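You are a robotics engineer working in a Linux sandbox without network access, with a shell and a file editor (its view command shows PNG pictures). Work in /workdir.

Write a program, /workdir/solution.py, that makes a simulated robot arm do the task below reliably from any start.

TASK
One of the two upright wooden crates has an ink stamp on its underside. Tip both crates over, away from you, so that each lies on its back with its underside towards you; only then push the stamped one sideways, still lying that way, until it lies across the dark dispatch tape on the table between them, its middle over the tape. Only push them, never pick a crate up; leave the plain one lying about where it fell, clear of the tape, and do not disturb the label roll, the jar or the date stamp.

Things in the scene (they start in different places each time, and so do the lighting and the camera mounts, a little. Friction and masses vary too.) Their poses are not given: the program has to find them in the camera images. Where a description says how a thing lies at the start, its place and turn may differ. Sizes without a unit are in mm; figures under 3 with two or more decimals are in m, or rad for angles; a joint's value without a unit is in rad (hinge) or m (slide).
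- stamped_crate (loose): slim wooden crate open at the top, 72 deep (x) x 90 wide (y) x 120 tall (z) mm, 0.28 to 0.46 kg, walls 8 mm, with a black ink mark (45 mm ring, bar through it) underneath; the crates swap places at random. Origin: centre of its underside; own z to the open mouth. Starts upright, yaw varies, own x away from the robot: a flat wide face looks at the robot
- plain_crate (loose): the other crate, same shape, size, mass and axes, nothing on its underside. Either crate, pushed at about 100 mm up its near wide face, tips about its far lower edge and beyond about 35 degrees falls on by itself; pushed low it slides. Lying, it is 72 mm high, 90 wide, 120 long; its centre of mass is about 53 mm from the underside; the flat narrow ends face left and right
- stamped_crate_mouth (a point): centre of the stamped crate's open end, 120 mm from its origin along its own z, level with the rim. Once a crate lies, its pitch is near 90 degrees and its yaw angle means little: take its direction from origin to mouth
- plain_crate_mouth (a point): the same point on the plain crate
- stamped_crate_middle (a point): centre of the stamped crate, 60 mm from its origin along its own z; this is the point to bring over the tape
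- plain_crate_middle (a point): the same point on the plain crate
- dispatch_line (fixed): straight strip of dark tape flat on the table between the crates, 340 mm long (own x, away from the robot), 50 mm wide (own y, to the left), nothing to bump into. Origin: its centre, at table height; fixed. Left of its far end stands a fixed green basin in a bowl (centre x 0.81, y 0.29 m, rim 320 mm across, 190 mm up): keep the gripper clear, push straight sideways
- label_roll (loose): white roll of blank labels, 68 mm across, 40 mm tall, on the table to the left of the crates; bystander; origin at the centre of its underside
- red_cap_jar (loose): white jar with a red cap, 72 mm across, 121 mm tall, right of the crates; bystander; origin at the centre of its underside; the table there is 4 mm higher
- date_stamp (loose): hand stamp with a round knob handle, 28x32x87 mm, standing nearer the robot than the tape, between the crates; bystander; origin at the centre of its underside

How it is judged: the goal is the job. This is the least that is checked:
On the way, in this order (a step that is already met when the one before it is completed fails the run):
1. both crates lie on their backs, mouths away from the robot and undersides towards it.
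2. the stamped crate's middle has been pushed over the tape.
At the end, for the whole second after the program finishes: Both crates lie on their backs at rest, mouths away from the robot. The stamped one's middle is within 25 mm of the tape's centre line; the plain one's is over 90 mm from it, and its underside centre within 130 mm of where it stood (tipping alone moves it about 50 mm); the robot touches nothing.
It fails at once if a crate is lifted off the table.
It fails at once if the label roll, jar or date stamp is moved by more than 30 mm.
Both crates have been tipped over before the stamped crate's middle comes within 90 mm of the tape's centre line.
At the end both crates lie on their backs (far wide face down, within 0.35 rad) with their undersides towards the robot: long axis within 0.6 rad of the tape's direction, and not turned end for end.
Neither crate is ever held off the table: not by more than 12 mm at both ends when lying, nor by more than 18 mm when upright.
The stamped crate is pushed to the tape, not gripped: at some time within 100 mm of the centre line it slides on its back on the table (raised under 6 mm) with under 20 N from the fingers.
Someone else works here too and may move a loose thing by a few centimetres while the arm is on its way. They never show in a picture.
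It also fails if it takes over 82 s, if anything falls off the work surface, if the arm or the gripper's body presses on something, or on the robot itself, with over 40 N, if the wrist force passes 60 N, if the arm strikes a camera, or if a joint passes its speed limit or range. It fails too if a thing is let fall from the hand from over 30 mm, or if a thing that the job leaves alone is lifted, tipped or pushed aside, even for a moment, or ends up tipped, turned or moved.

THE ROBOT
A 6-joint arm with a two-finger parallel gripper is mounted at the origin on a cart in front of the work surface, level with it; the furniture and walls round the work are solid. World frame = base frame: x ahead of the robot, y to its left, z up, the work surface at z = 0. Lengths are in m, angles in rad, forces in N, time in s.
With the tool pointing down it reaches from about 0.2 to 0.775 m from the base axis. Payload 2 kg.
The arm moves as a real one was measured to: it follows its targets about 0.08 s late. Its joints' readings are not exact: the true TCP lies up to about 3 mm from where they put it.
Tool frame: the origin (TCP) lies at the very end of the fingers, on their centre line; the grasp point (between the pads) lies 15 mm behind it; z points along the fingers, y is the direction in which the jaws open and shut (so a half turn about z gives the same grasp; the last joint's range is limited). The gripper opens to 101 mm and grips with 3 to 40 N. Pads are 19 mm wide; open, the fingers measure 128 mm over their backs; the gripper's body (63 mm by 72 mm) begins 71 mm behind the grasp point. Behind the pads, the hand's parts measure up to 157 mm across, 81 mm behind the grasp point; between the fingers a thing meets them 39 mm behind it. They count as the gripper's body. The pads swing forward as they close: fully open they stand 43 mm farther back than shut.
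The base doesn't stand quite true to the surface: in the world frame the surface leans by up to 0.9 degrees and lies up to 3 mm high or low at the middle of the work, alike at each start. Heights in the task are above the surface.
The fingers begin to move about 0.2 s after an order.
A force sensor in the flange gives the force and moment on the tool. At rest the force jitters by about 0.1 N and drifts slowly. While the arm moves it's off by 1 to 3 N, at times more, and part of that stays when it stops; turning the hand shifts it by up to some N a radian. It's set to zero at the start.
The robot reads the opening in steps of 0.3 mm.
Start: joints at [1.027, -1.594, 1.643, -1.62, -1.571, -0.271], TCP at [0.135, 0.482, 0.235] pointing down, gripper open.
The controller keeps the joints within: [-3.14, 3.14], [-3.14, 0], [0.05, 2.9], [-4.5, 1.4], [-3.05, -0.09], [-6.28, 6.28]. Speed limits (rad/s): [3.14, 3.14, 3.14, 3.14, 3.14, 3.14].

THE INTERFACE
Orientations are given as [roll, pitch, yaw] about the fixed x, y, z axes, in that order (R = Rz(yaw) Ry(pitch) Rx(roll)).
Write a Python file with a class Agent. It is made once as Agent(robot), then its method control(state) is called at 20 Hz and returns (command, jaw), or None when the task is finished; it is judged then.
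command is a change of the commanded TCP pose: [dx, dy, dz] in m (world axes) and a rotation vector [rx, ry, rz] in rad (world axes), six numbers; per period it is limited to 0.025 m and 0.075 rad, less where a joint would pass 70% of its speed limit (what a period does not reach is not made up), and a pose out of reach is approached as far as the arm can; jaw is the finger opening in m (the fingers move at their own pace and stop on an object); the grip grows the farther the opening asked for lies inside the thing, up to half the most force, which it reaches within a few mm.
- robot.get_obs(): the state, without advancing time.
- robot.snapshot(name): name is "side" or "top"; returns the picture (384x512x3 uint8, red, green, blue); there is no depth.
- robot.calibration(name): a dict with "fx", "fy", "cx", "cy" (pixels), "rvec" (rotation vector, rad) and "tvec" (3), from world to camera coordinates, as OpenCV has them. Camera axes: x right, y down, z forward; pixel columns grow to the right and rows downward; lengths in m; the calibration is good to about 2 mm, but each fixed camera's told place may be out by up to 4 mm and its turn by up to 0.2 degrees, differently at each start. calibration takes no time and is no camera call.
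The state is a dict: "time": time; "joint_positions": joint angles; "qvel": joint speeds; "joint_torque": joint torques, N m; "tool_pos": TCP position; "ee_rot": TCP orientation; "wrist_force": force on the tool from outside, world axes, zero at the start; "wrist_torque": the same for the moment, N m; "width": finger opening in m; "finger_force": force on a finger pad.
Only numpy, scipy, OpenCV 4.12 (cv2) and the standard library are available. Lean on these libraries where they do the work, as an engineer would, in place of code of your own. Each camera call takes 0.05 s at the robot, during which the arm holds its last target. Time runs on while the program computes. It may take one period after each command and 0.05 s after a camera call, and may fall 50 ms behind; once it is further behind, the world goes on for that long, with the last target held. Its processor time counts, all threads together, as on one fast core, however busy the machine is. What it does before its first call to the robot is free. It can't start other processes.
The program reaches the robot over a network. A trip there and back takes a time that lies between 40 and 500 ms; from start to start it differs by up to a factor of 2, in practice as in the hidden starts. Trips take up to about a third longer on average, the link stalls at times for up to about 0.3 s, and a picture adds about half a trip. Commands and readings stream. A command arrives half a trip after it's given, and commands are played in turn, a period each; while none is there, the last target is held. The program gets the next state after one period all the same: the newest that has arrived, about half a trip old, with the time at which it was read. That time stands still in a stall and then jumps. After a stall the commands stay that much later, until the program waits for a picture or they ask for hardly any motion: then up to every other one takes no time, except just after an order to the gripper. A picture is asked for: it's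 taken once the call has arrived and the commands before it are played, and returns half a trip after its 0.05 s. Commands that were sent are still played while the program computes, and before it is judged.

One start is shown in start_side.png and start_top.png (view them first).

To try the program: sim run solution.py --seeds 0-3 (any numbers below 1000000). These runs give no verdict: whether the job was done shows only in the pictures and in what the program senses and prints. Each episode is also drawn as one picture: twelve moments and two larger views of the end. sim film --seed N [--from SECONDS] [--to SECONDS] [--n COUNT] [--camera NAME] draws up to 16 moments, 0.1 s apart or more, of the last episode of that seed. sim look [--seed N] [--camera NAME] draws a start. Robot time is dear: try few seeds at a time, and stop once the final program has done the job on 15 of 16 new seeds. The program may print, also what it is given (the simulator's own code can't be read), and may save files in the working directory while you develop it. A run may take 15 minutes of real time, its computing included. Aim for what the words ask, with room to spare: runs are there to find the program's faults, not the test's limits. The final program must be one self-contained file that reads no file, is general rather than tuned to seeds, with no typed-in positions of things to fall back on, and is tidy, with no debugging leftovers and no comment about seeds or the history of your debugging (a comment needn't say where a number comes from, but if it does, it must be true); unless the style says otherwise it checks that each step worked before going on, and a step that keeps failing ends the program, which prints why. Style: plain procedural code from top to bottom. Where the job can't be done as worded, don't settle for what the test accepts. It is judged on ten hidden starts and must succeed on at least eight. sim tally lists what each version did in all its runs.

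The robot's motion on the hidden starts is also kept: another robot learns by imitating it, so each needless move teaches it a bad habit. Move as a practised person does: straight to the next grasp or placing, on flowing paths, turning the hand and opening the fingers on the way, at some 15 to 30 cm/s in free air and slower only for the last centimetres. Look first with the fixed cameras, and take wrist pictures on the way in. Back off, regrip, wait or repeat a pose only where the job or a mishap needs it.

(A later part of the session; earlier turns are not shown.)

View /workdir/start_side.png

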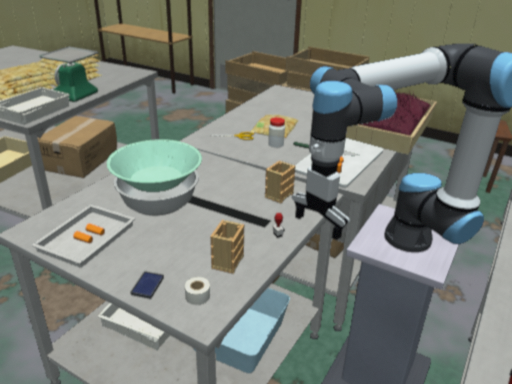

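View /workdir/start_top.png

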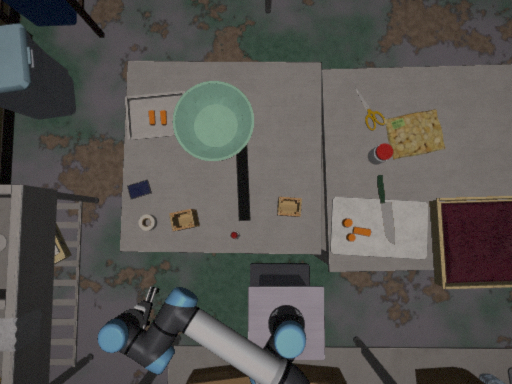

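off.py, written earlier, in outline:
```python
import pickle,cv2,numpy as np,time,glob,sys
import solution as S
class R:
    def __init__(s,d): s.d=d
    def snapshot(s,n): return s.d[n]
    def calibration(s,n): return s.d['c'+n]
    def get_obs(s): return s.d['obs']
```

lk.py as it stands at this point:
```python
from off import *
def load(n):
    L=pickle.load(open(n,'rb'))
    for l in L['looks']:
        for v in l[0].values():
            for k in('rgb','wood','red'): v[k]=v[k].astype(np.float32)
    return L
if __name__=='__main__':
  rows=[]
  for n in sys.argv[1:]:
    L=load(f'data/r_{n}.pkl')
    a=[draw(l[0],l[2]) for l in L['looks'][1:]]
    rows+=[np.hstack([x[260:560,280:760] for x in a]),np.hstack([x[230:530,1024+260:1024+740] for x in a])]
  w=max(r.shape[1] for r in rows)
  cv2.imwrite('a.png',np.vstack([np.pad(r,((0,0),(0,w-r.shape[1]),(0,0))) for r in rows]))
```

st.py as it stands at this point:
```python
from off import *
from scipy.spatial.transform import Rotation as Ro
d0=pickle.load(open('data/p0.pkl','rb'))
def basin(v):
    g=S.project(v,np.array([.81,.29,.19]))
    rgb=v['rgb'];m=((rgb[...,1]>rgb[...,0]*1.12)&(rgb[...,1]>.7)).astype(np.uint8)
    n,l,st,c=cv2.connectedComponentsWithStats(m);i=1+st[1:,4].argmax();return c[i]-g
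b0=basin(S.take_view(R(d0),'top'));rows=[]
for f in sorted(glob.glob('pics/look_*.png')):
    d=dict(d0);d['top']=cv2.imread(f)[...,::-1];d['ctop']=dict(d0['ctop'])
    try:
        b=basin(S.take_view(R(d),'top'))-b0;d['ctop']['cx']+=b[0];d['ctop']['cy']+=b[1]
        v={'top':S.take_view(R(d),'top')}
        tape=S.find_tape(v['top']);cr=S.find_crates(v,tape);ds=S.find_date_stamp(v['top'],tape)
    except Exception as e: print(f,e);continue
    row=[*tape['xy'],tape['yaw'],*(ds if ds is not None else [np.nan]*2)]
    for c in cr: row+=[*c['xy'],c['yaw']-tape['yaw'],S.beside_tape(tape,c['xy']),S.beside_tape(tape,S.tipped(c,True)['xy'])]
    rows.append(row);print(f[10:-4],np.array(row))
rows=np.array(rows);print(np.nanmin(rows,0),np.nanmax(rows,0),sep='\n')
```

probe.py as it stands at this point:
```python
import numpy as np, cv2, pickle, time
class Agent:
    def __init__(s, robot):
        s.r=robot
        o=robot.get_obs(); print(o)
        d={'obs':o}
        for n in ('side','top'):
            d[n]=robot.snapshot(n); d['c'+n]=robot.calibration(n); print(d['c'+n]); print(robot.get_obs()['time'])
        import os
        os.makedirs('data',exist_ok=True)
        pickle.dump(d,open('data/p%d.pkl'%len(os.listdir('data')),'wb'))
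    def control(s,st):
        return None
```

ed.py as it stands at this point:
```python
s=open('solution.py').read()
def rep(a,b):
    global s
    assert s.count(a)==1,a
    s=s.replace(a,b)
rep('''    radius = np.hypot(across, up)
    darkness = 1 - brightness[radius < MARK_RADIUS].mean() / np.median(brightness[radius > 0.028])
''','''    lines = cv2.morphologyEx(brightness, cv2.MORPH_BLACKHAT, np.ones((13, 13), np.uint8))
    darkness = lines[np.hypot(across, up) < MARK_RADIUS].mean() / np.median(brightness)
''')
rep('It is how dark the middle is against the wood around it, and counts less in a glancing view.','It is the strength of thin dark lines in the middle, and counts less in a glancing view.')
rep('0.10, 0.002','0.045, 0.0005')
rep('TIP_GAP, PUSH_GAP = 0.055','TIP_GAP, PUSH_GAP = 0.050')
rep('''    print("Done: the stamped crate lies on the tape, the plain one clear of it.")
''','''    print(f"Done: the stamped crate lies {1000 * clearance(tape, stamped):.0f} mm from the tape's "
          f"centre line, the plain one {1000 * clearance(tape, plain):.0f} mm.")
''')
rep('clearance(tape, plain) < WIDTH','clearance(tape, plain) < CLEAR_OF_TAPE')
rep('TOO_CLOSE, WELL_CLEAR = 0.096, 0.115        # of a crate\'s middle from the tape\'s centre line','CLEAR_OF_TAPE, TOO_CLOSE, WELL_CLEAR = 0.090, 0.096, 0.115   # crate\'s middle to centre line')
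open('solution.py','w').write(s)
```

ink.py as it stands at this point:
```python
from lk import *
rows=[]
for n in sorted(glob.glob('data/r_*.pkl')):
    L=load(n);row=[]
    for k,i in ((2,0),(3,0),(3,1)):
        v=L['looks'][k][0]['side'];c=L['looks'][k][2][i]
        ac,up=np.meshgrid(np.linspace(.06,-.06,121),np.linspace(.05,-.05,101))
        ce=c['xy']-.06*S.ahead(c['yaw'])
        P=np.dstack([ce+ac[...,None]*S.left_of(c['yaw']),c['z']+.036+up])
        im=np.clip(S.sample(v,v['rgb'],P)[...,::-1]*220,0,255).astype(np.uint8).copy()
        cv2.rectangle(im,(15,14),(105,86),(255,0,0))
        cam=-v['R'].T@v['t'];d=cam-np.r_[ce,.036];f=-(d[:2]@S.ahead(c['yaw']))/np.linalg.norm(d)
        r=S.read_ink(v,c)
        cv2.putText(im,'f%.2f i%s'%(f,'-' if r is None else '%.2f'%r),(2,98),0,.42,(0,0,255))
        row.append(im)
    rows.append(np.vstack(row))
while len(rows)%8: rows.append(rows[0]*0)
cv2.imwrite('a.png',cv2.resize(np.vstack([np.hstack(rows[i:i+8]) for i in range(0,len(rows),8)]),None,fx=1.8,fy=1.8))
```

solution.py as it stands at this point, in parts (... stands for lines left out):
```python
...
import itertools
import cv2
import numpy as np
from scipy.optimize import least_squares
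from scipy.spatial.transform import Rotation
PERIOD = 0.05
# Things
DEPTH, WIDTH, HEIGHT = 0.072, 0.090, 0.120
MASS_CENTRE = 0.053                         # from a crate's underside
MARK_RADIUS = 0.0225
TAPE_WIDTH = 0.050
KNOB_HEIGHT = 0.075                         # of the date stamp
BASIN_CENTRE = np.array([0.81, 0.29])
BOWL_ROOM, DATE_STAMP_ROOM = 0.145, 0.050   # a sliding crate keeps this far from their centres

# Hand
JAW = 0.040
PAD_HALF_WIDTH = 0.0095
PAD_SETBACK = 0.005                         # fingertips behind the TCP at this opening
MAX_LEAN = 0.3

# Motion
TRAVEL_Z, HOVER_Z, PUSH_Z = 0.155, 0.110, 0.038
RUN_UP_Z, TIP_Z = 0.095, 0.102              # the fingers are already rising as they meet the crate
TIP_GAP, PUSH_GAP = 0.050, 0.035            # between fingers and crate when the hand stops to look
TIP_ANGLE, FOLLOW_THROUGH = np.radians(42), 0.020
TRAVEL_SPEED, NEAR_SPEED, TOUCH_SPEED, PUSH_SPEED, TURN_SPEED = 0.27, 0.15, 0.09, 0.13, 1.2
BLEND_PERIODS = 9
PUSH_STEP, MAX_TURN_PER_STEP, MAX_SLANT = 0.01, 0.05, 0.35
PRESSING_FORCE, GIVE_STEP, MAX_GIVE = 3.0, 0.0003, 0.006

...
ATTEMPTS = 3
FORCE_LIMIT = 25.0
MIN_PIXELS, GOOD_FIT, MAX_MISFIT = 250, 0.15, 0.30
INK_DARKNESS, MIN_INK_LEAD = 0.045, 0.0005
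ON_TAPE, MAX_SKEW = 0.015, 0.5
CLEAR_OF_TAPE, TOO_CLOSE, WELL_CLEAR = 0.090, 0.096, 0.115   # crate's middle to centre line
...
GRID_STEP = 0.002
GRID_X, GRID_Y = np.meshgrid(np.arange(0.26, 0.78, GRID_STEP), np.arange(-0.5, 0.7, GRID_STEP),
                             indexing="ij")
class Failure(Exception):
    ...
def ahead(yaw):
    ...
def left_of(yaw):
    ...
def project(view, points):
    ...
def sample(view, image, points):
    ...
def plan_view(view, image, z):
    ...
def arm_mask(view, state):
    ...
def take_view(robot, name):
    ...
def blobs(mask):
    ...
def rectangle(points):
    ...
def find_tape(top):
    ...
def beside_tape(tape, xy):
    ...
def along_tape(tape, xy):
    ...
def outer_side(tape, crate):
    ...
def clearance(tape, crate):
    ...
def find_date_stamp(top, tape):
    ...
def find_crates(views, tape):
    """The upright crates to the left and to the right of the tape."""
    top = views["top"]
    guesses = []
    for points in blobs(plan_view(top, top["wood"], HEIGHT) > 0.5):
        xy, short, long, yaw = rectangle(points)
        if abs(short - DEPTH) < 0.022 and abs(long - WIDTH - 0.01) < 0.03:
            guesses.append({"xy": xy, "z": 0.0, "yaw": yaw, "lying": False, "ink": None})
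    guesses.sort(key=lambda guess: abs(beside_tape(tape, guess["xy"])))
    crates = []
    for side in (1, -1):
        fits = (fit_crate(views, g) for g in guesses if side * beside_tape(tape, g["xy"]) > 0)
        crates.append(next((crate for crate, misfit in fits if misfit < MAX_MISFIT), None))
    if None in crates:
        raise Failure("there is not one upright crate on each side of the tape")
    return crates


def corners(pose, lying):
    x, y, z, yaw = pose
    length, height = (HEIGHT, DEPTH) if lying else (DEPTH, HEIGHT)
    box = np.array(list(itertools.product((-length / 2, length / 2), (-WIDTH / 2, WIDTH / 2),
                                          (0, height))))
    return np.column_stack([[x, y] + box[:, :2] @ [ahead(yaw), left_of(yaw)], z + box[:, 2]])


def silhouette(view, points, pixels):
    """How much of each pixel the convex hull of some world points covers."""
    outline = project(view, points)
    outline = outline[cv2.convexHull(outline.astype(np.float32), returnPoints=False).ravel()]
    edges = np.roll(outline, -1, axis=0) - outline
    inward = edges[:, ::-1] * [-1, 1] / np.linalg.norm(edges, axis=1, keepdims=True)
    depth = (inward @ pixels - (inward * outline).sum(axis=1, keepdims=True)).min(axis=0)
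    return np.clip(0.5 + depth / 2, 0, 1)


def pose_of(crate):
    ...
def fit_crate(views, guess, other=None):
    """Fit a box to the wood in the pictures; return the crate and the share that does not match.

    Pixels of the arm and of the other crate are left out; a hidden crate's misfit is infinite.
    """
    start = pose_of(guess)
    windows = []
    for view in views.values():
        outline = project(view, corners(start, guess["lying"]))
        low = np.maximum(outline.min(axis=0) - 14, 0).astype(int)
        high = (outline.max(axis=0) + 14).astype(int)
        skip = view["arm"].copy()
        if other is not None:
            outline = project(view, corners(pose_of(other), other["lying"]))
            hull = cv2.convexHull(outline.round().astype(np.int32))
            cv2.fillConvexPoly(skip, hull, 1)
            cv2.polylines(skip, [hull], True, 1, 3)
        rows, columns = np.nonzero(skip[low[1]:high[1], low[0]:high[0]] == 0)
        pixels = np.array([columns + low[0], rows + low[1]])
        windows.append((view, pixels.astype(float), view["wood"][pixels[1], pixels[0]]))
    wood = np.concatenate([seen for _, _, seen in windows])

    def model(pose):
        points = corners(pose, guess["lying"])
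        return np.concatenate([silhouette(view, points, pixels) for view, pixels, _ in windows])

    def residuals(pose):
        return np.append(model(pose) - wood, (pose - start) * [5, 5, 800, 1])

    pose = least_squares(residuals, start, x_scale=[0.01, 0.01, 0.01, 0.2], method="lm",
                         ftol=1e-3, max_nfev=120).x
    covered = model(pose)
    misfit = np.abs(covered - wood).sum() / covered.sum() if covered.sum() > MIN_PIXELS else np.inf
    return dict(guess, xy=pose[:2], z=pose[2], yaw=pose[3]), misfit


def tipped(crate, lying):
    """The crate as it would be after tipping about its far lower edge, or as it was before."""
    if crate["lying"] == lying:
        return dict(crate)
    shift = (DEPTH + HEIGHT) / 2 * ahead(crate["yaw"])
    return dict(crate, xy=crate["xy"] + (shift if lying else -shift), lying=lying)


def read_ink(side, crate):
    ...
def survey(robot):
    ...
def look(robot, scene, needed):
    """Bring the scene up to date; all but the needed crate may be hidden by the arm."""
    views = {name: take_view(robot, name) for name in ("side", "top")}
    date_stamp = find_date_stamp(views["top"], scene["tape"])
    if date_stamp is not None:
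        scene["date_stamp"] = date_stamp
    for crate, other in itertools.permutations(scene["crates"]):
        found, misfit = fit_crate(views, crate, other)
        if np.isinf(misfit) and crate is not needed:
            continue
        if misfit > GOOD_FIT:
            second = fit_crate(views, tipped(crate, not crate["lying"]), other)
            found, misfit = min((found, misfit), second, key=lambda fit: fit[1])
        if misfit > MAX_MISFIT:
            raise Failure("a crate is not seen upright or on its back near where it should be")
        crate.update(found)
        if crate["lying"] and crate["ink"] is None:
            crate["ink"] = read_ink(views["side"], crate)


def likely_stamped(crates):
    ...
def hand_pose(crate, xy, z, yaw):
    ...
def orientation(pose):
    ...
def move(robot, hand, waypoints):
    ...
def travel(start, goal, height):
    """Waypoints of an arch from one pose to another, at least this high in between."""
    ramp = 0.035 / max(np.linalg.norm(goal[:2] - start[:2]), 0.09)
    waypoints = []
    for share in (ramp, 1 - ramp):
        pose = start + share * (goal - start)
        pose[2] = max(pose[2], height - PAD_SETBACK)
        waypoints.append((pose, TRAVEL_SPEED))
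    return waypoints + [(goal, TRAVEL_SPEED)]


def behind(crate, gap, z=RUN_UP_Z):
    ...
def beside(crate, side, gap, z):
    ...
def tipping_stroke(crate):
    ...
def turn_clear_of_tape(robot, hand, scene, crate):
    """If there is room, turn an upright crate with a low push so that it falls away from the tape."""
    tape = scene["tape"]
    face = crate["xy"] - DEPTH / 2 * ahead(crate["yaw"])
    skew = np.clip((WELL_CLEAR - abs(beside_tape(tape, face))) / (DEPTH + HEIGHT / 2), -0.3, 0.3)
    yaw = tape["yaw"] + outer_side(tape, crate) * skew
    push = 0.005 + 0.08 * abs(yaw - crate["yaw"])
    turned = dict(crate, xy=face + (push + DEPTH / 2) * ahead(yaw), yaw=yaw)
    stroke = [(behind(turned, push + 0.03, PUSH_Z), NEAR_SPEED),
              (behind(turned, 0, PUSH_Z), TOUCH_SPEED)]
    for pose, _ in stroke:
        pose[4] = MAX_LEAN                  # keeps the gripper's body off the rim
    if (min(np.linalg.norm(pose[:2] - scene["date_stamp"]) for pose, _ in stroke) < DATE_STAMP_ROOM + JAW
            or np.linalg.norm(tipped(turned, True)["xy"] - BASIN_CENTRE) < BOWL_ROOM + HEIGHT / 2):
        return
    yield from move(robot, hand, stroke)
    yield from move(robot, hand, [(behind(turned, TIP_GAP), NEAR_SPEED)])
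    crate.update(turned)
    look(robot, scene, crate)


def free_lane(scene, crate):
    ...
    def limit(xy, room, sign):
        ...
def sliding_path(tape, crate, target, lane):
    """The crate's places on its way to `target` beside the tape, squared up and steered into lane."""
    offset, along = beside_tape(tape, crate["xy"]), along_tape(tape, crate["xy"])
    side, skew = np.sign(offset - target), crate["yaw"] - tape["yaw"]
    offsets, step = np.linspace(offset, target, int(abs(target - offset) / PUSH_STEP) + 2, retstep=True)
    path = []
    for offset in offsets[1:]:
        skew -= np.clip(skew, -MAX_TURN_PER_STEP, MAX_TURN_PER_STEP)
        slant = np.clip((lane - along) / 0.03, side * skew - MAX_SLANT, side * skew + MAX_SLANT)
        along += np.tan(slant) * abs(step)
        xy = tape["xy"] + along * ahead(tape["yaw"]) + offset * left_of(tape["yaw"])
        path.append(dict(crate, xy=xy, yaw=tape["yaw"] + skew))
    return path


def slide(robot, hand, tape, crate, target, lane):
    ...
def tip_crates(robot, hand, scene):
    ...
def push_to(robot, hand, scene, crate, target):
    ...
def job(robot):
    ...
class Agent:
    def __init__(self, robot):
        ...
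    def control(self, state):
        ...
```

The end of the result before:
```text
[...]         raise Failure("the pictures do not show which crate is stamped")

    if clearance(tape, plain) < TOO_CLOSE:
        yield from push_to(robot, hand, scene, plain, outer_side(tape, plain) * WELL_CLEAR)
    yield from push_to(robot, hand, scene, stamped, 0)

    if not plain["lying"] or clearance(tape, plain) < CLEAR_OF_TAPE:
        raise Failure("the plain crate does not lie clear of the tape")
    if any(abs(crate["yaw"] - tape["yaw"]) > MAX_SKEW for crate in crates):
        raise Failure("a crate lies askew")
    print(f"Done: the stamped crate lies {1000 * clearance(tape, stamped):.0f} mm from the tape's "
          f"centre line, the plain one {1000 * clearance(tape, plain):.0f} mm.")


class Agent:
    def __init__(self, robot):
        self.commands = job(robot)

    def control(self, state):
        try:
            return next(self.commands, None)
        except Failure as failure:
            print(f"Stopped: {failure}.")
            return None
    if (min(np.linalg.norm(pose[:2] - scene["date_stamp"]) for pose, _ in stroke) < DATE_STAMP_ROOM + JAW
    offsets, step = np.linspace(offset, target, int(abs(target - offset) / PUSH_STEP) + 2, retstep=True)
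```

```bash
cd /workdir; cat > ed.py <<'E'
s=open('solution.py').read()
def rep(a,b):
    global s
    assert s.count(a)==1,a
    s=s.replace(a,b)
rep('''    """Waypoints of an arch from one pose to another, at least this high in between."""
    ramp = 0.035 / max(np.linalg.norm(goal[:2] - start[:2]), 0.09)
    waypoints = []
    for share in (ramp, 1 - ramp):
        pose = start + share * (goal - start)
''','''    """Waypoints of an arch from one pose to another, at least this high and clear of the basin."""
    ramp = 0.035 / max(np.linalg.norm(goal[:2] - start[:2]), 0.09)
    waypoints = []
    for share in np.linspace(ramp, 1 - ramp, 7):
        pose = start + share * (goal - start)
        from_basin = pose[:2] - BASIN_CENTRE
        pose[:2] = BASIN_CENTRE + from_basin * max(BASIN_ROOM / np.linalg.norm(from_basin), 1)
''')
rep('''their centres
''','''their centres
BASIN_ROOM = 0.230                          # and the travelling hand this far from the basin's
''')
rep('''    if (min(np.linalg.norm(pose[:2] - scene["date_stamp"]) for pose, _ in stroke) < DATE_STAMP_ROOM + JAW
            or np.linalg.norm(tipped(turned, True)["xy"] - BASIN_CENTRE) < BOWL_ROOM + HEIGHT / 2):
        return
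''','''    to_date_stamp = min(np.linalg.norm(pose[:2] - scene["date_stamp"]) for pose, _ in stroke)
    to_bowl = np.linalg.norm(tipped(turned, True)["xy"] - BASIN_CENTRE)
    if to_date_stamp < DATE_STAMP_ROOM + JAW or to_bowl < BOWL_ROOM + HEIGHT / 2:
        return
''')
rep('''    offsets, step = np.linspace(offset, target, int(abs(target - offset) / PUSH_STEP) + 2, retstep=True)
''','''    count = int(abs(target - offset) / PUSH_STEP) + 2
    offsets, step = np.linspace(offset, target, count, retstep=True)
''')
open('solution.py','w').write(s)
E
python3 ed.py; python3 - <<'E'
import solution as S,numpy as np
np.set_printoptions(precision=3,suppress=True)
for p,_ in S.travel(np.array([.61,0,.12,0,0]),np.array([.62,.37,.105,1.57,.3]),.11): print(p)
E
sim run solution.py --seeds 2000-2007
```

```text
[0.611 0.035 0.119 0.148 0.028]
[0.612 0.085 0.117 0.361 0.069]
[0.614 0.135 0.115 0.573 0.109]
[0.607 0.181 0.112 0.785 0.15 ]
[0.589 0.227 0.11  0.997 0.191]
[0.58  0.284 0.108 1.209 0.231]
[0.586 0.343 0.106 1.422 0.272]
[0.62  0.37  0.105 1.57  0.3  ]
seed 2000: ran (15.52 s, 0.07 s of it while the program computed)
  peaks (forces smoothed over 0.04 s; joint_speed as a share of its limit): {'wrist_N': 6.73, 'joint_speed': 0.41}; upsets: ['stamped_crate was moved 18 mm at 5.0 s']
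  printed:
    Done: the stamped crate lies 3 mm from the tape's centre line, the plain one 207 mm.
seed 2001: ran (17.22 s, 0.05 s of it while the program computed)
  peaks (forces smoothed over 0.04 s; joint_speed as a share of its limit): {'wrist_N': 3.71, 'joint_speed': 0.44}
  printed:
    Done: the stamped crate lies 3 mm from the tape's centre line, the plain one 213 mm.
seed 2002: ran (14.43 s, 0.07 s of it while the program computed)
  peaks (forces smoothed over 0.04 s; joint_speed as a share of its limit): {'wrist_N': 2.53, 'joint_speed': 0.25}
  printed:
    Done: the stamped crate lies 5 mm from the tape's centre line, the plain one 197 mm.
seed 2003: ran (1.62 s, 0.07 s of it while the program computed)
  peaks (forces smoothed over 0.04 s; joint_speed as a share of its limit): {'wrist_N': 0.02, 'joint_speed': 0.0}
  printed:
    Stopped: there is not one upright crate on each side of the tape.
seed 2004: ran (17.72 s, 0.05 s of it while the program computed)
  peaks (forces smoothed over 0.04 s; joint_speed as a share of its limit): {'wrist_N': 2.54, 'joint_speed': 0.25}; upsets: ['stamped_crate was moved 35 mm at 1.3 s']
  printed:
    Done: the stamped crate lies 4 mm from the tape's centre line, the plain one 212 mm.
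seed 2005: ran (15.22 s, 0.07 s of it while the program computed)
  peaks (forces smoothed over 0.04 s; joint_speed as a share of its limit): {'wrist_N': 6.55, 'joint_speed': 0.41}; upsets: ['stamped_crate was moved 27 mm at 5.2 s']
  printed:
    Done: the stamped crate lies 2 mm from the tape's centre line, the plain one 225 mm.
seed 2006: ran (15.03 s, 0.06 s of it while the program computed)
  peaks (forces smoothed over 0.04 s; joint_speed as a share of its limit): {'wrist_N': 6.11, 'joint_speed': 0.41}; upsets: ['stamped_crate was moved 24 mm at 5.1 s']
  printed:
    Done: the stamped crate lies 2 mm from the tape's centre line, the plain one 192 mm.
seed 2007: ran (14.79 s)
  peaks (forces smoothed over 0.04 s; joint_speed as a share of its limit): {'wrist_N': 2.0, 'joint_speed': 0.2}; upsets: ['stamped_crate was moved 34 mm at 1.3 s']
  printed:
    Done: the stamped crate lies 2 mm from the tape's centre line, the plain one 240 mm.
seed 2000 drawn, picture: /workdir/pics/film_32_2000.png
seed 2001 drawn, picture: /workdir/pics/film_32_2001.png
seed 2002 drawn, picture: /workdir/pics/film_32_2002.png
seed 2004 drawn, picture: /workdir/pics/film_32_2004.png
seed 2005 drawn, picture: /workdir/pics/film_32_2005.png
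seed 2006 drawn, picture: /workdir/pics/film_32_2006.png
seed 2007 drawn, picture: /workdir/pics/film_32_2007.png
8 run
```

```bash
cd /workdir; sed -i "s#'data/p%d.pkl'%len(os.listdir('data'))#'data/q.pkl'#" probe.py; sim run probe.py --seeds 2003 >/dev/null; cat > q.py <<'E'
from off import *
r=R(pickle.load(open('data/q.pkl','rb')));v={n:S.take_view(r,n) for n in('side','top')};t=v['top']
for p in S.blobs(S.plan_view(t,t['wood'],.12)>.5):
    q=S.rectangle(p);g=dict(xy=q[0],z=0,yaw=q[3],lying=False);print(q,S.fit_crate(v,g)[1],S.fit_crate({'top':t},g)[1])
cv2.imwrite('a.png',cv2.resize(np.vstack([np.hstack([r.d[n][100:300,100:420,::-1],np.dstack([v[n]['wood'][100:300,100:420]*255]*3).astype(np.uint8)]) for n in v]),None,fx=2.5,fy=2.5))
E
python3 q.py
cat > ends.py <<'E'
import cv2,sys,numpy as np,glob
o=[]
for f in sorted(glob.glob(sys.argv[1])):
    im=cv2.imread(f)[675:]
    a=np.vstack([cv2.resize(im[130:320,130:430],(480,304)),cv2.resize(im[160:380,720:1020],(480,352),interpolation=cv2.INTER_CUBIC)]);cv2.putText(a,f[-8:-4],(5,20),0,.7,(0,0,255),2);o.append(a)
while len(o)%4:o.append(o[0]*0)
cv2.imwrite('b.png',np.vstack([np.hstack(o[i:i+4]) for i in range(0,len(o),4)]))
E
python3 ends.py 'pics/film_32_*'
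```

View /workdir/a.png

View /workdir/b.png

```text
(array([0.428, 0.271]), 0.07509438693523407, 0.09832093119621277, np.float64(0.07130705364849632)) 0.2890919110707446 0.08147142300757686
(array([0.462, 0.562]), 0.007999956607818604, 0.007999986410140991, np.float64(-1.5707963267948966)) 0.9110238604949392 0.9340694271357943
(array([ 0.507, -0.004]), 0.0776030644774437, 0.09627971798181534, np.float64(0.04995837620804022)) 0.3552260988433056 0.09115413786811978
(array([0.635, 0.682]), 0.03200000524520874, 0.1980000138282776, np.float64(-1.5707963267948966)) 1.413186513096165 0.9790746144058633
(array([ 0.724, -0.446]), 0.10799998044967651, 0.1080000102519989, np.float64(0.0)) 0.8726970560753752 0.9416176165286165
```

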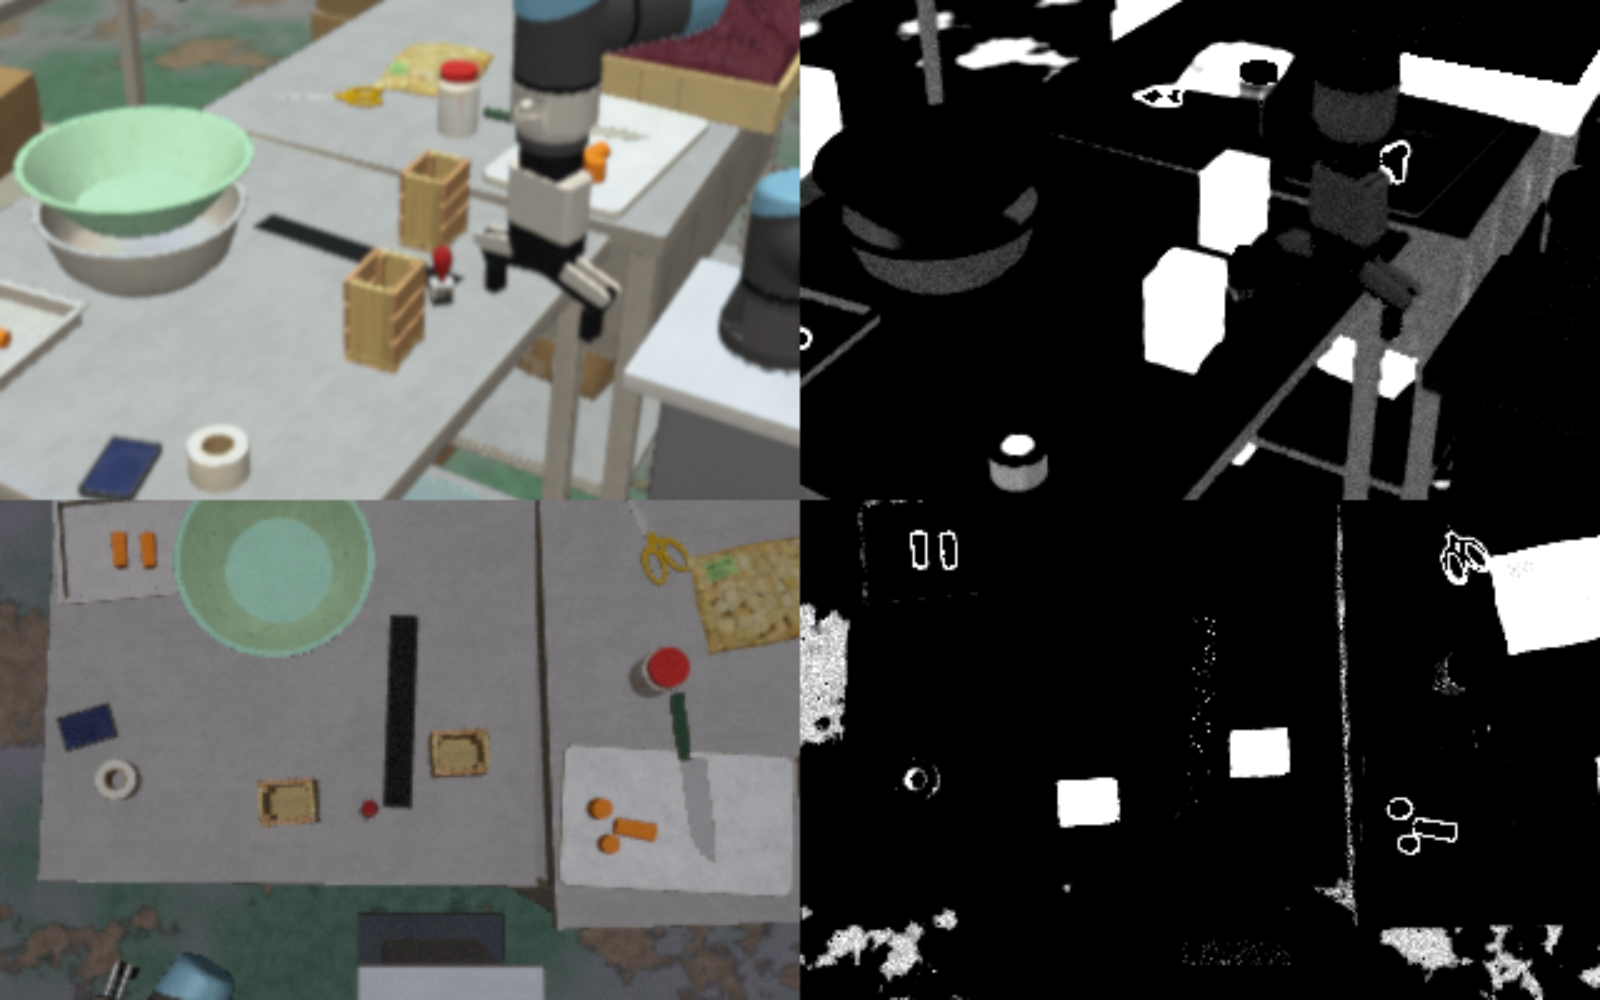

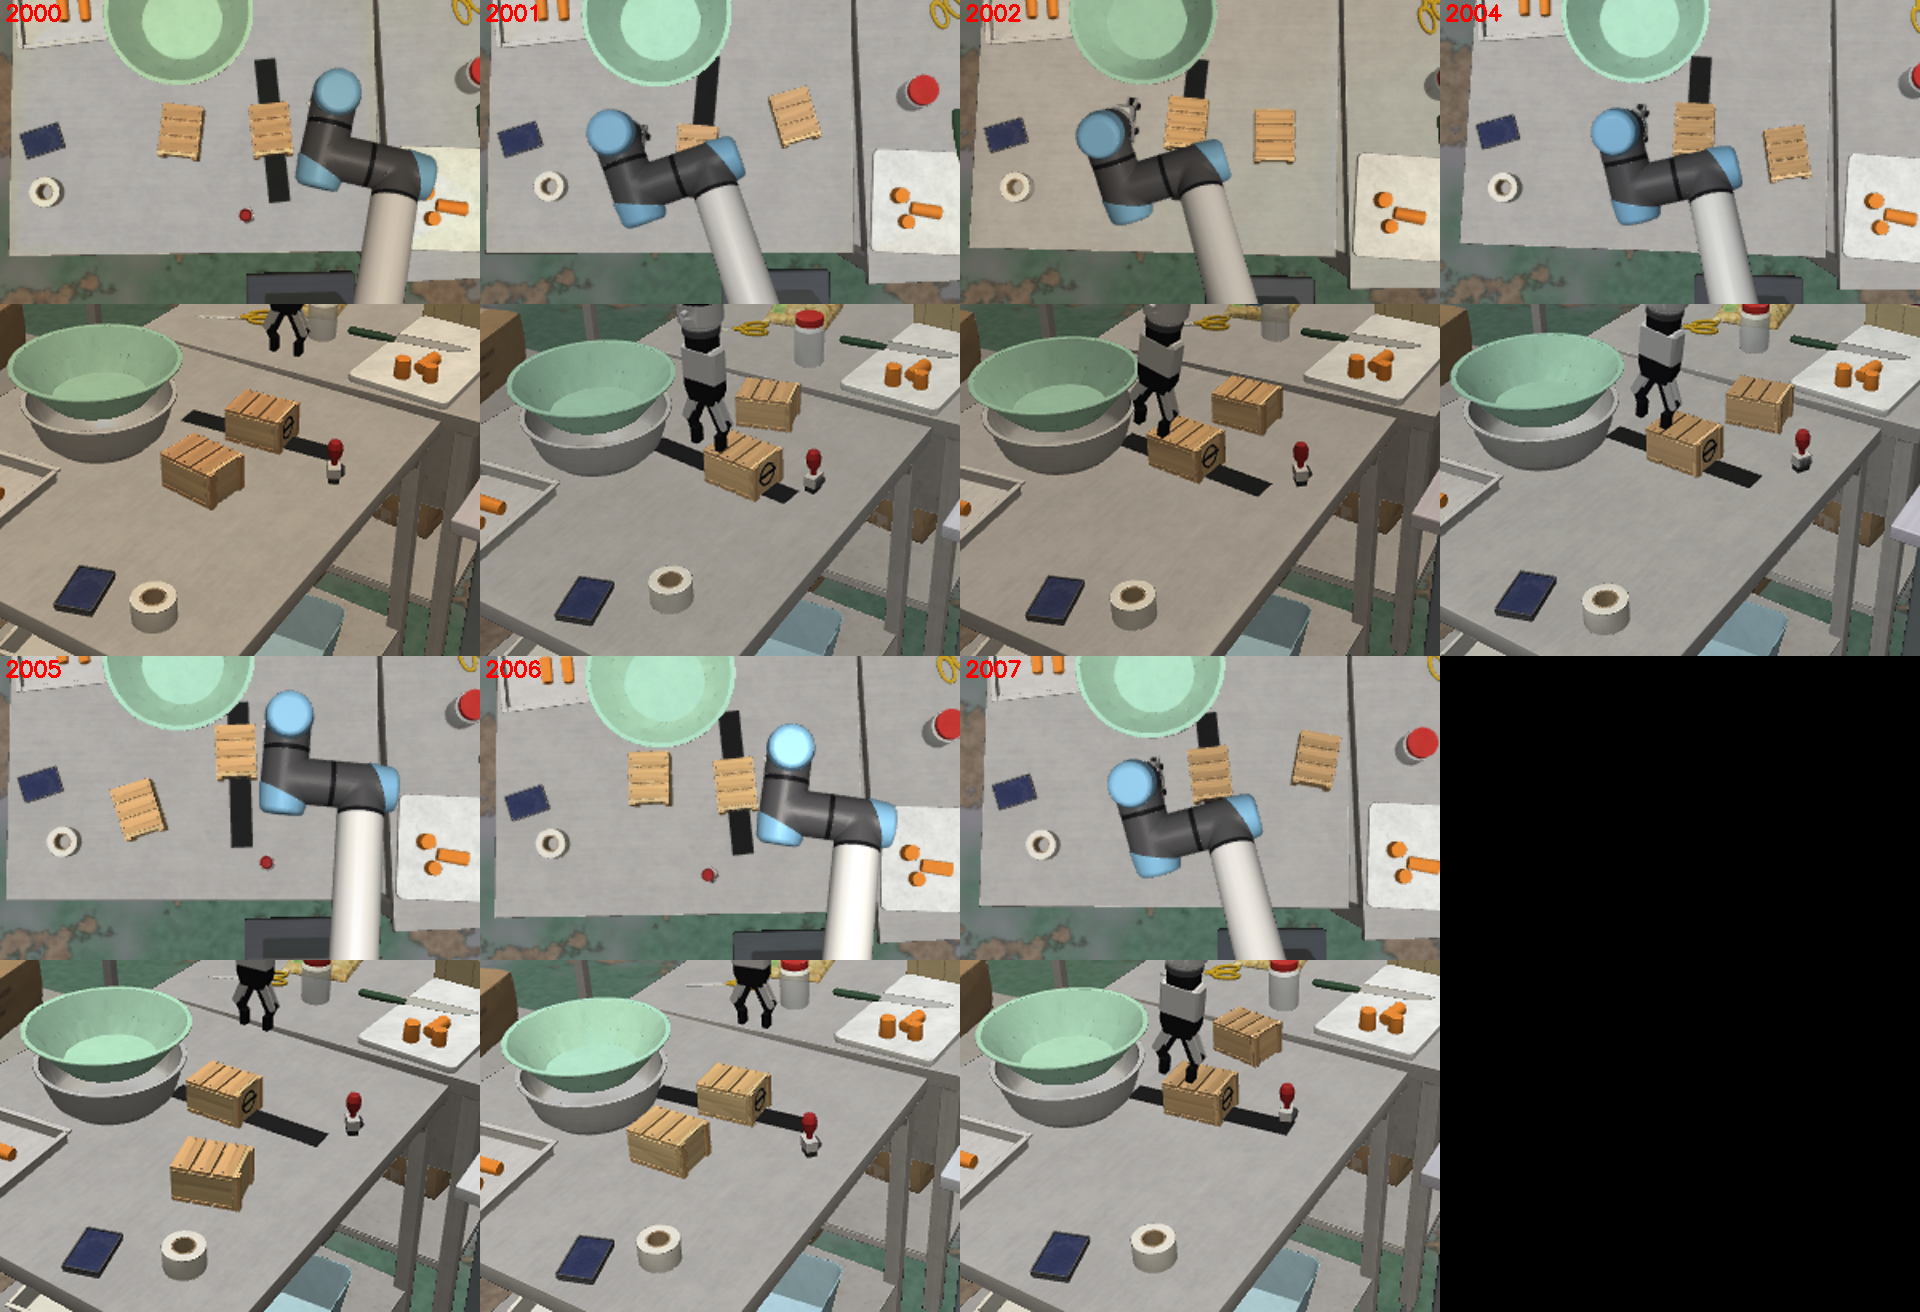

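```bash
cd /workdir; python3 -c "
import cv2,numpy as np
cv2.imwrite('b.png',np.vstack([cv2.imread(f'pics/film_32_{s}.png')[:675] for s in (2001,2004)]))"
```

View /workdir/b.png

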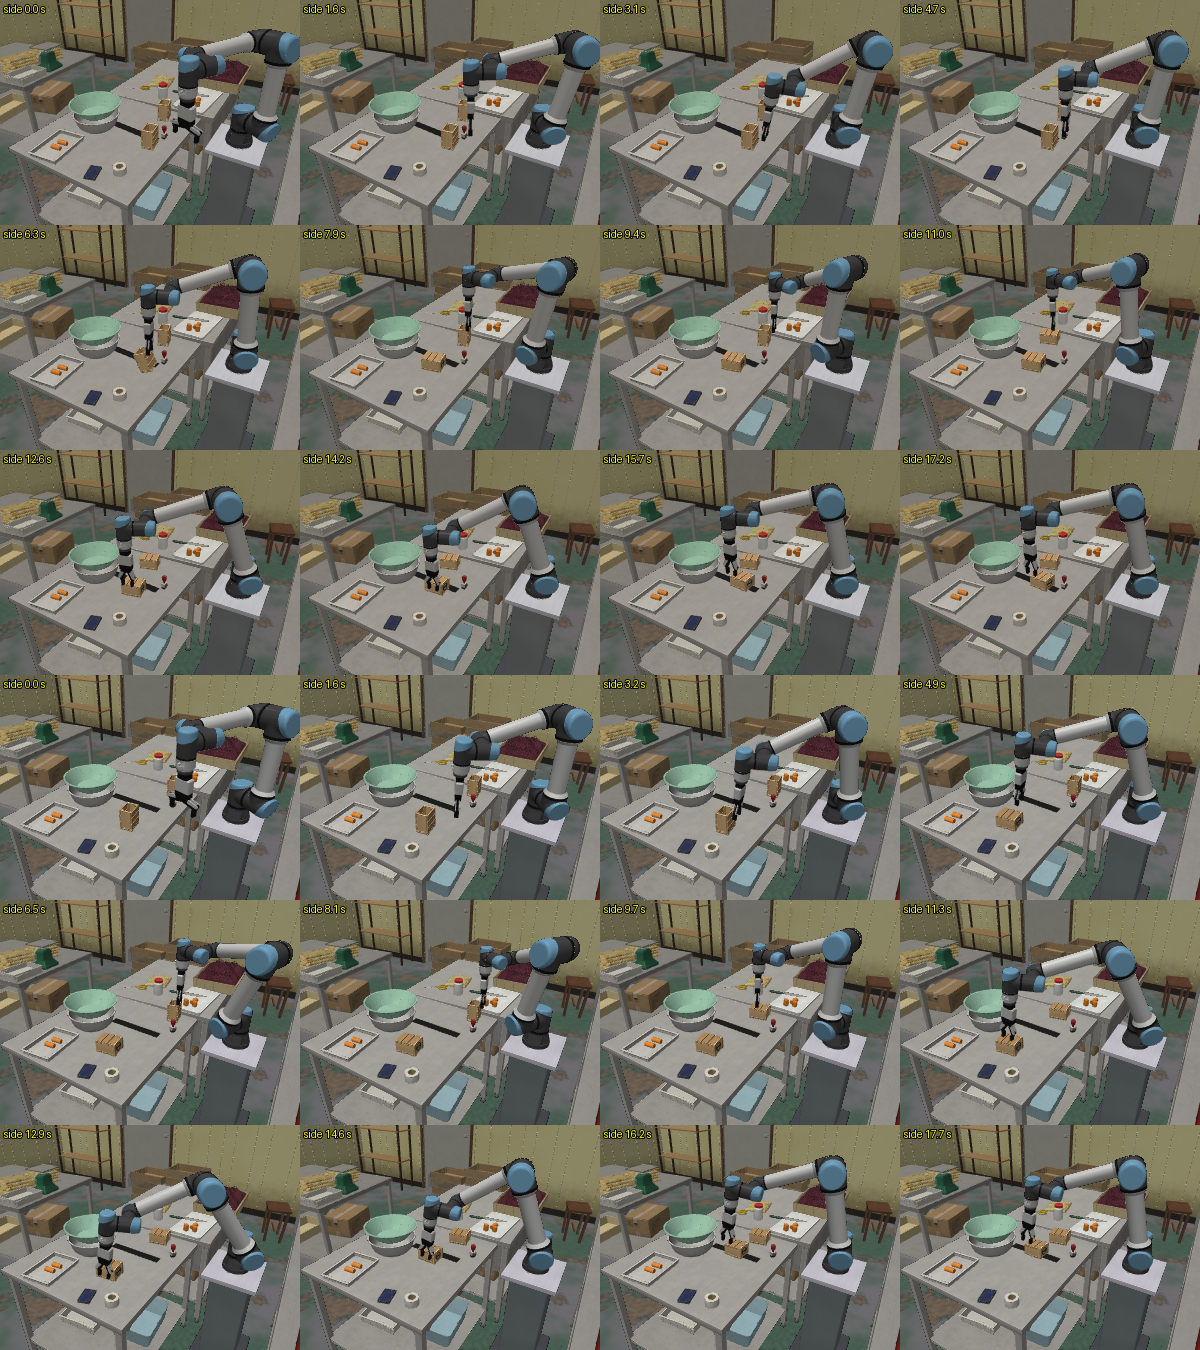

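```bash
cd /workdir; cat > ed.py <<'E'
s=open('solution.py').read()
def rep(a,b):
    global s
    assert s.count(a)==1,a
    s=s.replace(a,b)
rep('''        fits = (fit_crate(views, g) for g in guesses if side * beside_tape(tape, g["xy"]) > 0)
''','''        fits = (fit_crate({"top": top}, g) for g in guesses if outer_side(tape, g) == side)
''')
rep('''side of the tape")
    return crates
''','''side of the tape")
    return [fit_crate(views, crate, other)[0] for crate, other in itertools.permutations(crates)]
''')
rep('''def silhouette(view, points, pixels):
    """How much of each pixel the convex hull of some world points covers."""''','''def depth_inside(view, points, pixels):
    """How many pixels inside the outline of some world points each pixel lies."""''')
rep('''    depth = (inward @ pixels - (inward * outline).sum(axis=1, keepdims=True)).min(axis=0)
    return np.clip(0.5 + depth / 2, 0, 1)
''','''    return (inward @ pixels - (inward * outline).sum(axis=1, keepdims=True)).min(axis=0)
''')
rep('''        return np.concatenate([silhouette(view, points, pixels) for view, pixels, _ in windows])
''','''        depth = np.concatenate([depth_inside(view, points, pixels) for view, pixels, _ in windows])
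        return np.clip(0.5 + depth / 2, 0, 1), depth > -6
''')
rep('np.append(model(pose) - wood','np.append(model(pose)[0] - wood')
rep('''    covered = model(pose)
    misfit = np.abs(covered - wood).sum() / covered.sum() if covered.sum() > MIN_PIXELS else np.inf
''','''    covered, near = model(pose)
    area = covered.sum()
    misfit = np.abs(covered - wood)[near].sum() / area if area > MIN_PIXELS else np.inf
''')
rep('TIP_GAP, PUSH_GAP = 0.050','TIP_GAP, PUSH_GAP = 0.055')
open('solution.py','w').write(s)
E
python3 ed.py; cat > stress.py <<'E'
from lk import *
rng=np.random.default_rng(1)
for f in sorted(glob.glob('data/[pq]*.pkl')):
    sc=S.survey(R(pickle.load(open(f,'rb'))));print(f,[c['xy'] for c in sc['crates']],sc['date_stamp'])
good=[];wrong=[];err=[];fails=0
for n in sorted(glob.glob('data/r_*.pkl')):
    L=load(n)
    for k,(views,old,new,t) in enumerate(L['looks']):
        for i in (0,1):
            ref,m=S.fit_crate(views,new[i],new[1-i]);good.append(m)
            w=S.fit_crate(views,S.tipped(ref,not ref['lying']),new[1-i])[1];wrong.append(w)
            if w<.2 or m>.15: print(n,k,i,m,w)
            for _ in range(4):
                cr=[dict(c) for c in new];cr[i]['xy']=ref['xy']+.04*S.ahead(rng.uniform(0,6.3));cr[i]['yaw']+=rng.uniform(-.2,.2)
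                S.take_view=lambda r,nm:views[nm]
                try: S.look(None,dict(tape=L['tape'],crates=cr),cr[i])
                except S.Failure: fails+=1;print('fail',n,k,i);continue
                e=np.linalg.norm(cr[i]['xy']-ref['xy']);err.append([e,abs(cr[i]['yaw']-ref['yaw'])])
                if e>.006 or cr[i]['lying']!=ref['lying'] or cr[1-i]['lying']!=new[1-i]['lying']: print('err',n,k,i,err[-1],cr[i]['lying'],ref['lying'])
print(max(good),min(wrong),np.max(err,0),len(err),fails)
E
OMP_NUM_THREADS=1 python3 stress.py; python3 st.py | grep look
```

```text
data/p0.pkl [array([0.441, 0.29 ]), array([ 0.43 , -0.044])] [0.409 0.147]
data/p1.pkl [array([0.531, 0.423]), array([ 0.48, -0.09])] [0.379 0.141]
data/p2.pkl [array([0.522, 0.382]), array([ 0.429, -0.016])] [0.387 0.179]
data/p3.pkl [array([0.462, 0.299]), array([ 0.501, -0.015])] [0.344 0.17 ]
data/p4.pkl [array([0.485, 0.359]), array([ 0.45 , -0.074])] [0.4  0.14]
data/p5.pkl [array([0.462, 0.338]), array([ 0.437, -0.013])] [0.37  0.174]
data/p6.pkl [array([0.445, 0.394]), array([0.502, 0.003])] [0.37  0.193]
data/p7.pkl [array([0.479, 0.281]), array([ 0.474, -0.075])] [0.375 0.171]
data/q.pkl [array([0.431, 0.277]), array([ 0.513, -0.005])] [0.418 0.142]
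data/r_400_096.pkl 5 0 0.06559429992703493 0.1698366353990265
data/r_400_187.pkl 1 1 0.07281644772482272 0.08172523541480298
data/r_400_187.pkl 4 0 0.052064624287082126 0.02432807391120509
data/r_404_130.pkl 0 1 0.07708848778044548 0.1959061670828982
data/r_404_130.pkl 1 1 0.0753556692494276 0.17626990230433973
data/r_404_130.pkl 4 0 0.04727454686273272 0.02471792824847025
data/r_404_209.pkl 1 1 0.08156036298896487 0.1025038572612841
data/r_404_209.pkl 2 0 0.07458562313646427 0.19547549026726044
data/r_412_103.pkl 1 1 0.07906134112911319 0.08724368984737126
data/r_412_103.pkl 4 0 0.05766353721367167 0.03943959403277265
data/r_414_090.pkl 1 1 0.10403973775728659 0.07232017176282872
data/r_414_090.pkl 5 0 0.0912215452845343 0.09256935546403235
data/r_414_199.pkl 1 1 0.09541641968385062 0.16563909151281347
data/r_414_199.pkl 4 0 0.06115494566720361 0.07487503048574633
data/r_420_149.pkl 1 1 0.0713927205369811 0.08887493205052271
data/r_420_149.pkl 4 0 0.06210094744565079 0.08239845685194294
data/r_424_156.pkl 1 1 0.10234099847560639 0.17121289755379163
data/r_432_169.pkl 1 1 0.0682964839616333 0.14849180096915773
0.12803004938756124 0.02432807391120509 [0.003 0.385] 496 0
pics/look_1.png the dispatch tape is not in the top picture
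```

```bash
cd /workdir; cat > ed.py <<'E'
s=open('solution.py').read()
i=s.index('def corners(');j=s.index('def tipped(')
s=s[:i]+'''def outline(view, crate):
    """A crate's outline in a picture, as a convex polygon."""
    length, height = (HEIGHT, DEPTH) if crate["lying"] else (DEPTH, HEIGHT)
    box = np.array(list(itertools.product((-length / 2, length / 2), (-WIDTH / 2, WIDTH / 2),
                                          (0, height))))
    xy = crate["xy"] + box[:, :2] @ [ahead(crate["yaw"]), left_of(crate["yaw"])]
    corners = project(view, np.column_stack([xy, crate["z"] + box[:, 2]]))
    return corners[cv2.convexHull(corners.astype(np.float32), returnPoints=False).ravel()]


def pixels_around(view, crate, other, margin):
    """Pixels (2, n) on and around a crate, without those of the arm and of the other crate."""
    skip = view["arm"].copy()
    if other is not None:
        polygon = outline(view, other).round().astype(np.int32)
        cv2.fillConvexPoly(skip, polygon, 1)
        cv2.polylines(skip, [polygon], True, 1, 3)
    polygon = outline(view, crate)
    low = np.maximum(polygon.min(axis=0) - margin, 0).astype(int)
    high = (polygon.max(axis=0) + margin).astype(int)
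    rows, columns = np.nonzero(skip[low[1]:high[1], low[0]:high[0]] == 0)
    return np.array([columns + low[0], rows + low[1]])


def compare(views, windows, crate):
    """For each view's pixels: how much the crate would cover them, and how much wood is there."""
    covered, wood = [], []
    for view, pixels in zip(views.values(), windows):
        polygon = outline(view, crate)
        edges = np.roll(polygon, -1, axis=0) - polygon
        inward = edges[:, ::-1] * [-1, 1] / np.linalg.norm(edges, axis=1, keepdims=True)
        depth = (inward @ pixels - (inward * polygon).sum(axis=1, keepdims=True)).min(axis=0)
        covered.append(np.clip(0.5 + depth / 2, 0, 1))
        wood.append(view["wood"][pixels[1], pixels[0]])
    return np.concatenate(covered), np.concatenate(wood)


def fit_crate(views, guess, other=None):
    """Fit a box to the wood in the pictures.

    Return the crate and the share of it that does not match, which is infinite if it is hidden.
    """
    start = np.array([*guess["xy"], guess["z"], guess["yaw"]])
    windows = [pixels_around(view, guess, other, 14) for view in views.values()]

    def placed(pose):
        return dict(guess, xy=pose[:2], z=pose[2], yaw=pose[3])

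    def residuals(pose):
        covered, wood = compare(views, windows, placed(pose))
        return np.append(covered - wood, (pose - start) * [5, 5, 800, 1])

    crate = placed(least_squares(residuals, start, x_scale=[0.01, 0.01, 0.01, 0.2], method="lm",
                                 ftol=1e-3, max_nfev=120).x)
    covered, wood = compare(views, [pixels_around(v, crate, other, 4) for v in views.values()], crate)
    area = covered.sum()
    return crate, np.abs(covered - wood).sum() / area if area > MIN_PIXELS else np.inf


'''+s[j:]
open('solution.py','w').write(s)
E
python3 ed.py; sed -i 's/if e>.006 or/if err[-1][1]>.1 or e>.006 or/' stress.py; OMP_NUM_THREADS=1 python3 stress.py; python3 st.py | grep look
```

```text
data/p0.pkl [array([0.441, 0.29 ]), array([ 0.43 , -0.044])] [0.409 0.147]
data/p1.pkl [array([0.531, 0.423]), array([ 0.48, -0.09])] [0.379 0.141]
data/p2.pkl [array([0.522, 0.382]), array([ 0.429, -0.016])] [0.387 0.179]
data/p3.pkl [array([0.462, 0.299]), array([ 0.501, -0.015])] [0.344 0.17 ]
data/p4.pkl [array([0.485, 0.359]), array([ 0.45 , -0.074])] [0.4  0.14]
data/p5.pkl [array([0.462, 0.338]), array([ 0.437, -0.013])] [0.37  0.174]
data/p6.pkl [array([0.445, 0.394]), array([0.502, 0.003])] [0.37  0.193]
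data/p7.pkl [array([0.479, 0.281]), array([ 0.474, -0.075])] [0.375 0.171]
data/q.pkl [array([0.431, 0.277]), array([ 0.513, -0.005])] [0.418 0.142]
err data/r_414_090.pkl 2 1 [np.float64(0.0025196957049144265), np.float64(0.3847326901763831)] False False
0.12803004938756124 0.2387576204413 [0.003 0.385] 496 0
pics/look_1.png the dispatch tape is not in the top picture
```

```bash
cd /workdir; cat > ed.py <<'E'
s=open('solution.py').read()
a='''        if misfit > GOOD_FIT:
'''
s=s.replace(a,'''        if np.linalg.norm(found["xy"] - crate["xy"]) > 0.015:   # moved: fit again around its new place
            found, misfit = fit_crate(views, dict(found, yaw=crate["yaw"]), other)
'''+a)
s=s.replace('''> 0.015:   # moved: fit again around its new place
''','''> 0.015:
            # It has been moved: fit again around its new place.
''')
open('solution.py','w').write(s)
E
python3 ed.py; OMP_NUM_THREADS=1 python3 stress.py | tail -n +10; sim run solution.py --seeds 2003; sim run solution.py --seeds 3000-3007
```

```text
err data/r_400_096.pkl 1 1 [np.float64(0.0005250195977312164), np.float64(0.19371946734880346)] False False
0.12803004938756124 0.2387576204413 [0.001 0.194] 496 0
seed 2003: ran (17.37 s, 0.06 s of it while the program computed)
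  peaks (forces smoothed over 0.04 s; joint_speed as a share of its limit): {'wrist_N': 4.28, 'joint_speed': 0.42}
  printed:
    Done: the stamped crate lies 8 mm from the tape's centre line, the plain one 116 mm.
seed 2003 drawn, picture: /workdir/pics/film_34_2003.png
1 run
seed 3000: ran (14.93 s, 0.07 s of it while the program computed)
  peaks (forces smoothed over 0.04 s; joint_speed as a share of its limit): {'wrist_N': 2.36, 'joint_speed': 0.28}; upsets: ['stamped_crate was moved 17 mm at 1.5 s']
  printed:
    Done: the stamped crate lies 6 mm from the tape's centre line, the plain one 119 mm.
seed 3001: ran (16.25 s, 0.07 s of it while the program computed)
  peaks (forces smoothed over 0.04 s; joint_speed as a share of its limit): {'wrist_N': 3.34, 'joint_speed': 0.23}
  printed:
    Done: the stamped crate lies 0 mm from the tape's centre line, the plain one 221 mm.
seed 3002: ran (17.35 s, 0.07 s of it while the program computed)
  peaks (forces smoothed over 0.04 s; joint_speed as a share of its limit): {'wrist_N': 3.23, 'joint_speed': 0.26}
  printed:
    Done: the stamped crate lies 4 mm from the tape's centre line, the plain one 225 mm.
seed 3003: ran (14.89 s, 0.07 s of it while the program computed)
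  peaks (forces smoothed over 0.04 s; joint_speed as a share of its limit): {'wrist_N': 6.31, 'joint_speed': 0.41}
  printed:
    Done: the stamped crate lies 0 mm from the tape's centre line, the plain one 344 mm.
seed 3004: ran (15.92 s, 0.06 s of it while the program computed)
  peaks (forces smoothed over 0.04 s; joint_speed as a share of its limit): {'wrist_N': 3.73, 'joint_speed': 0.41}
  printed:
    Done: the stamped crate lies 1 mm from the tape's centre line, the plain one 123 mm.
seed 3005: ran (17.71 s, 0.42 s of it while the program computed)
  peaks (forces smoothed over 0.04 s; joint_speed as a share of its limit): {'wrist_N': 4.6, 'joint_speed': 0.25}; upsets: ['stamped_crate was moved 35 mm at 1.7 s']
  printed:
    Done: the stamped crate lies 1 mm from the tape's centre line, the plain one 170 mm.
seed 3006: ran (16.65 s, 0.07 s of it while the program computed)
  peaks (forces smoothed over 0.04 s; joint_speed as a share of its limit): {'wrist_N': 2.39, 'joint_speed': 0.23}; upsets: ['stamped_crate was moved 27 mm at 1.8 s']
  printed:
    Done: the stamped crate lies 2 mm from the tape's centre line, the plain one 232 mm.
seed 3007: ran (16.26 s, 0.07 s of it while the program computed)
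  peaks (forces smoothed over 0.04 s; joint_speed as a share of its limit): {'wrist_N': 1.9, 'joint_speed': 0.24}; upsets: ['stamped_crate was moved 22 mm at 1.5 s']
  printed:
    Done: the stamped crate lies 1 mm from the tape's centre line, the plain one 184 mm.
seed 3000 drawn, picture: /workdir/pics/film_42_3000.png
seed 3001 drawn, picture: /workdir/pics/film_42_3001.png
seed 3002 drawn, picture: /workdir/pics/film_42_3002.png
seed 3003 drawn, picture: /workdir/pics/film_42_3003.png
seed 3004 drawn, picture: /workdir/pics/film_42_3004.png
seed 3005 drawn, picture: /workdir/pics/film_42_3005.png
seed 3006 drawn, picture: /workdir/pics/film_42_3006.png
seed 3007 drawn, picture: /workdir/pics/film_42_3007.png
8 run
```

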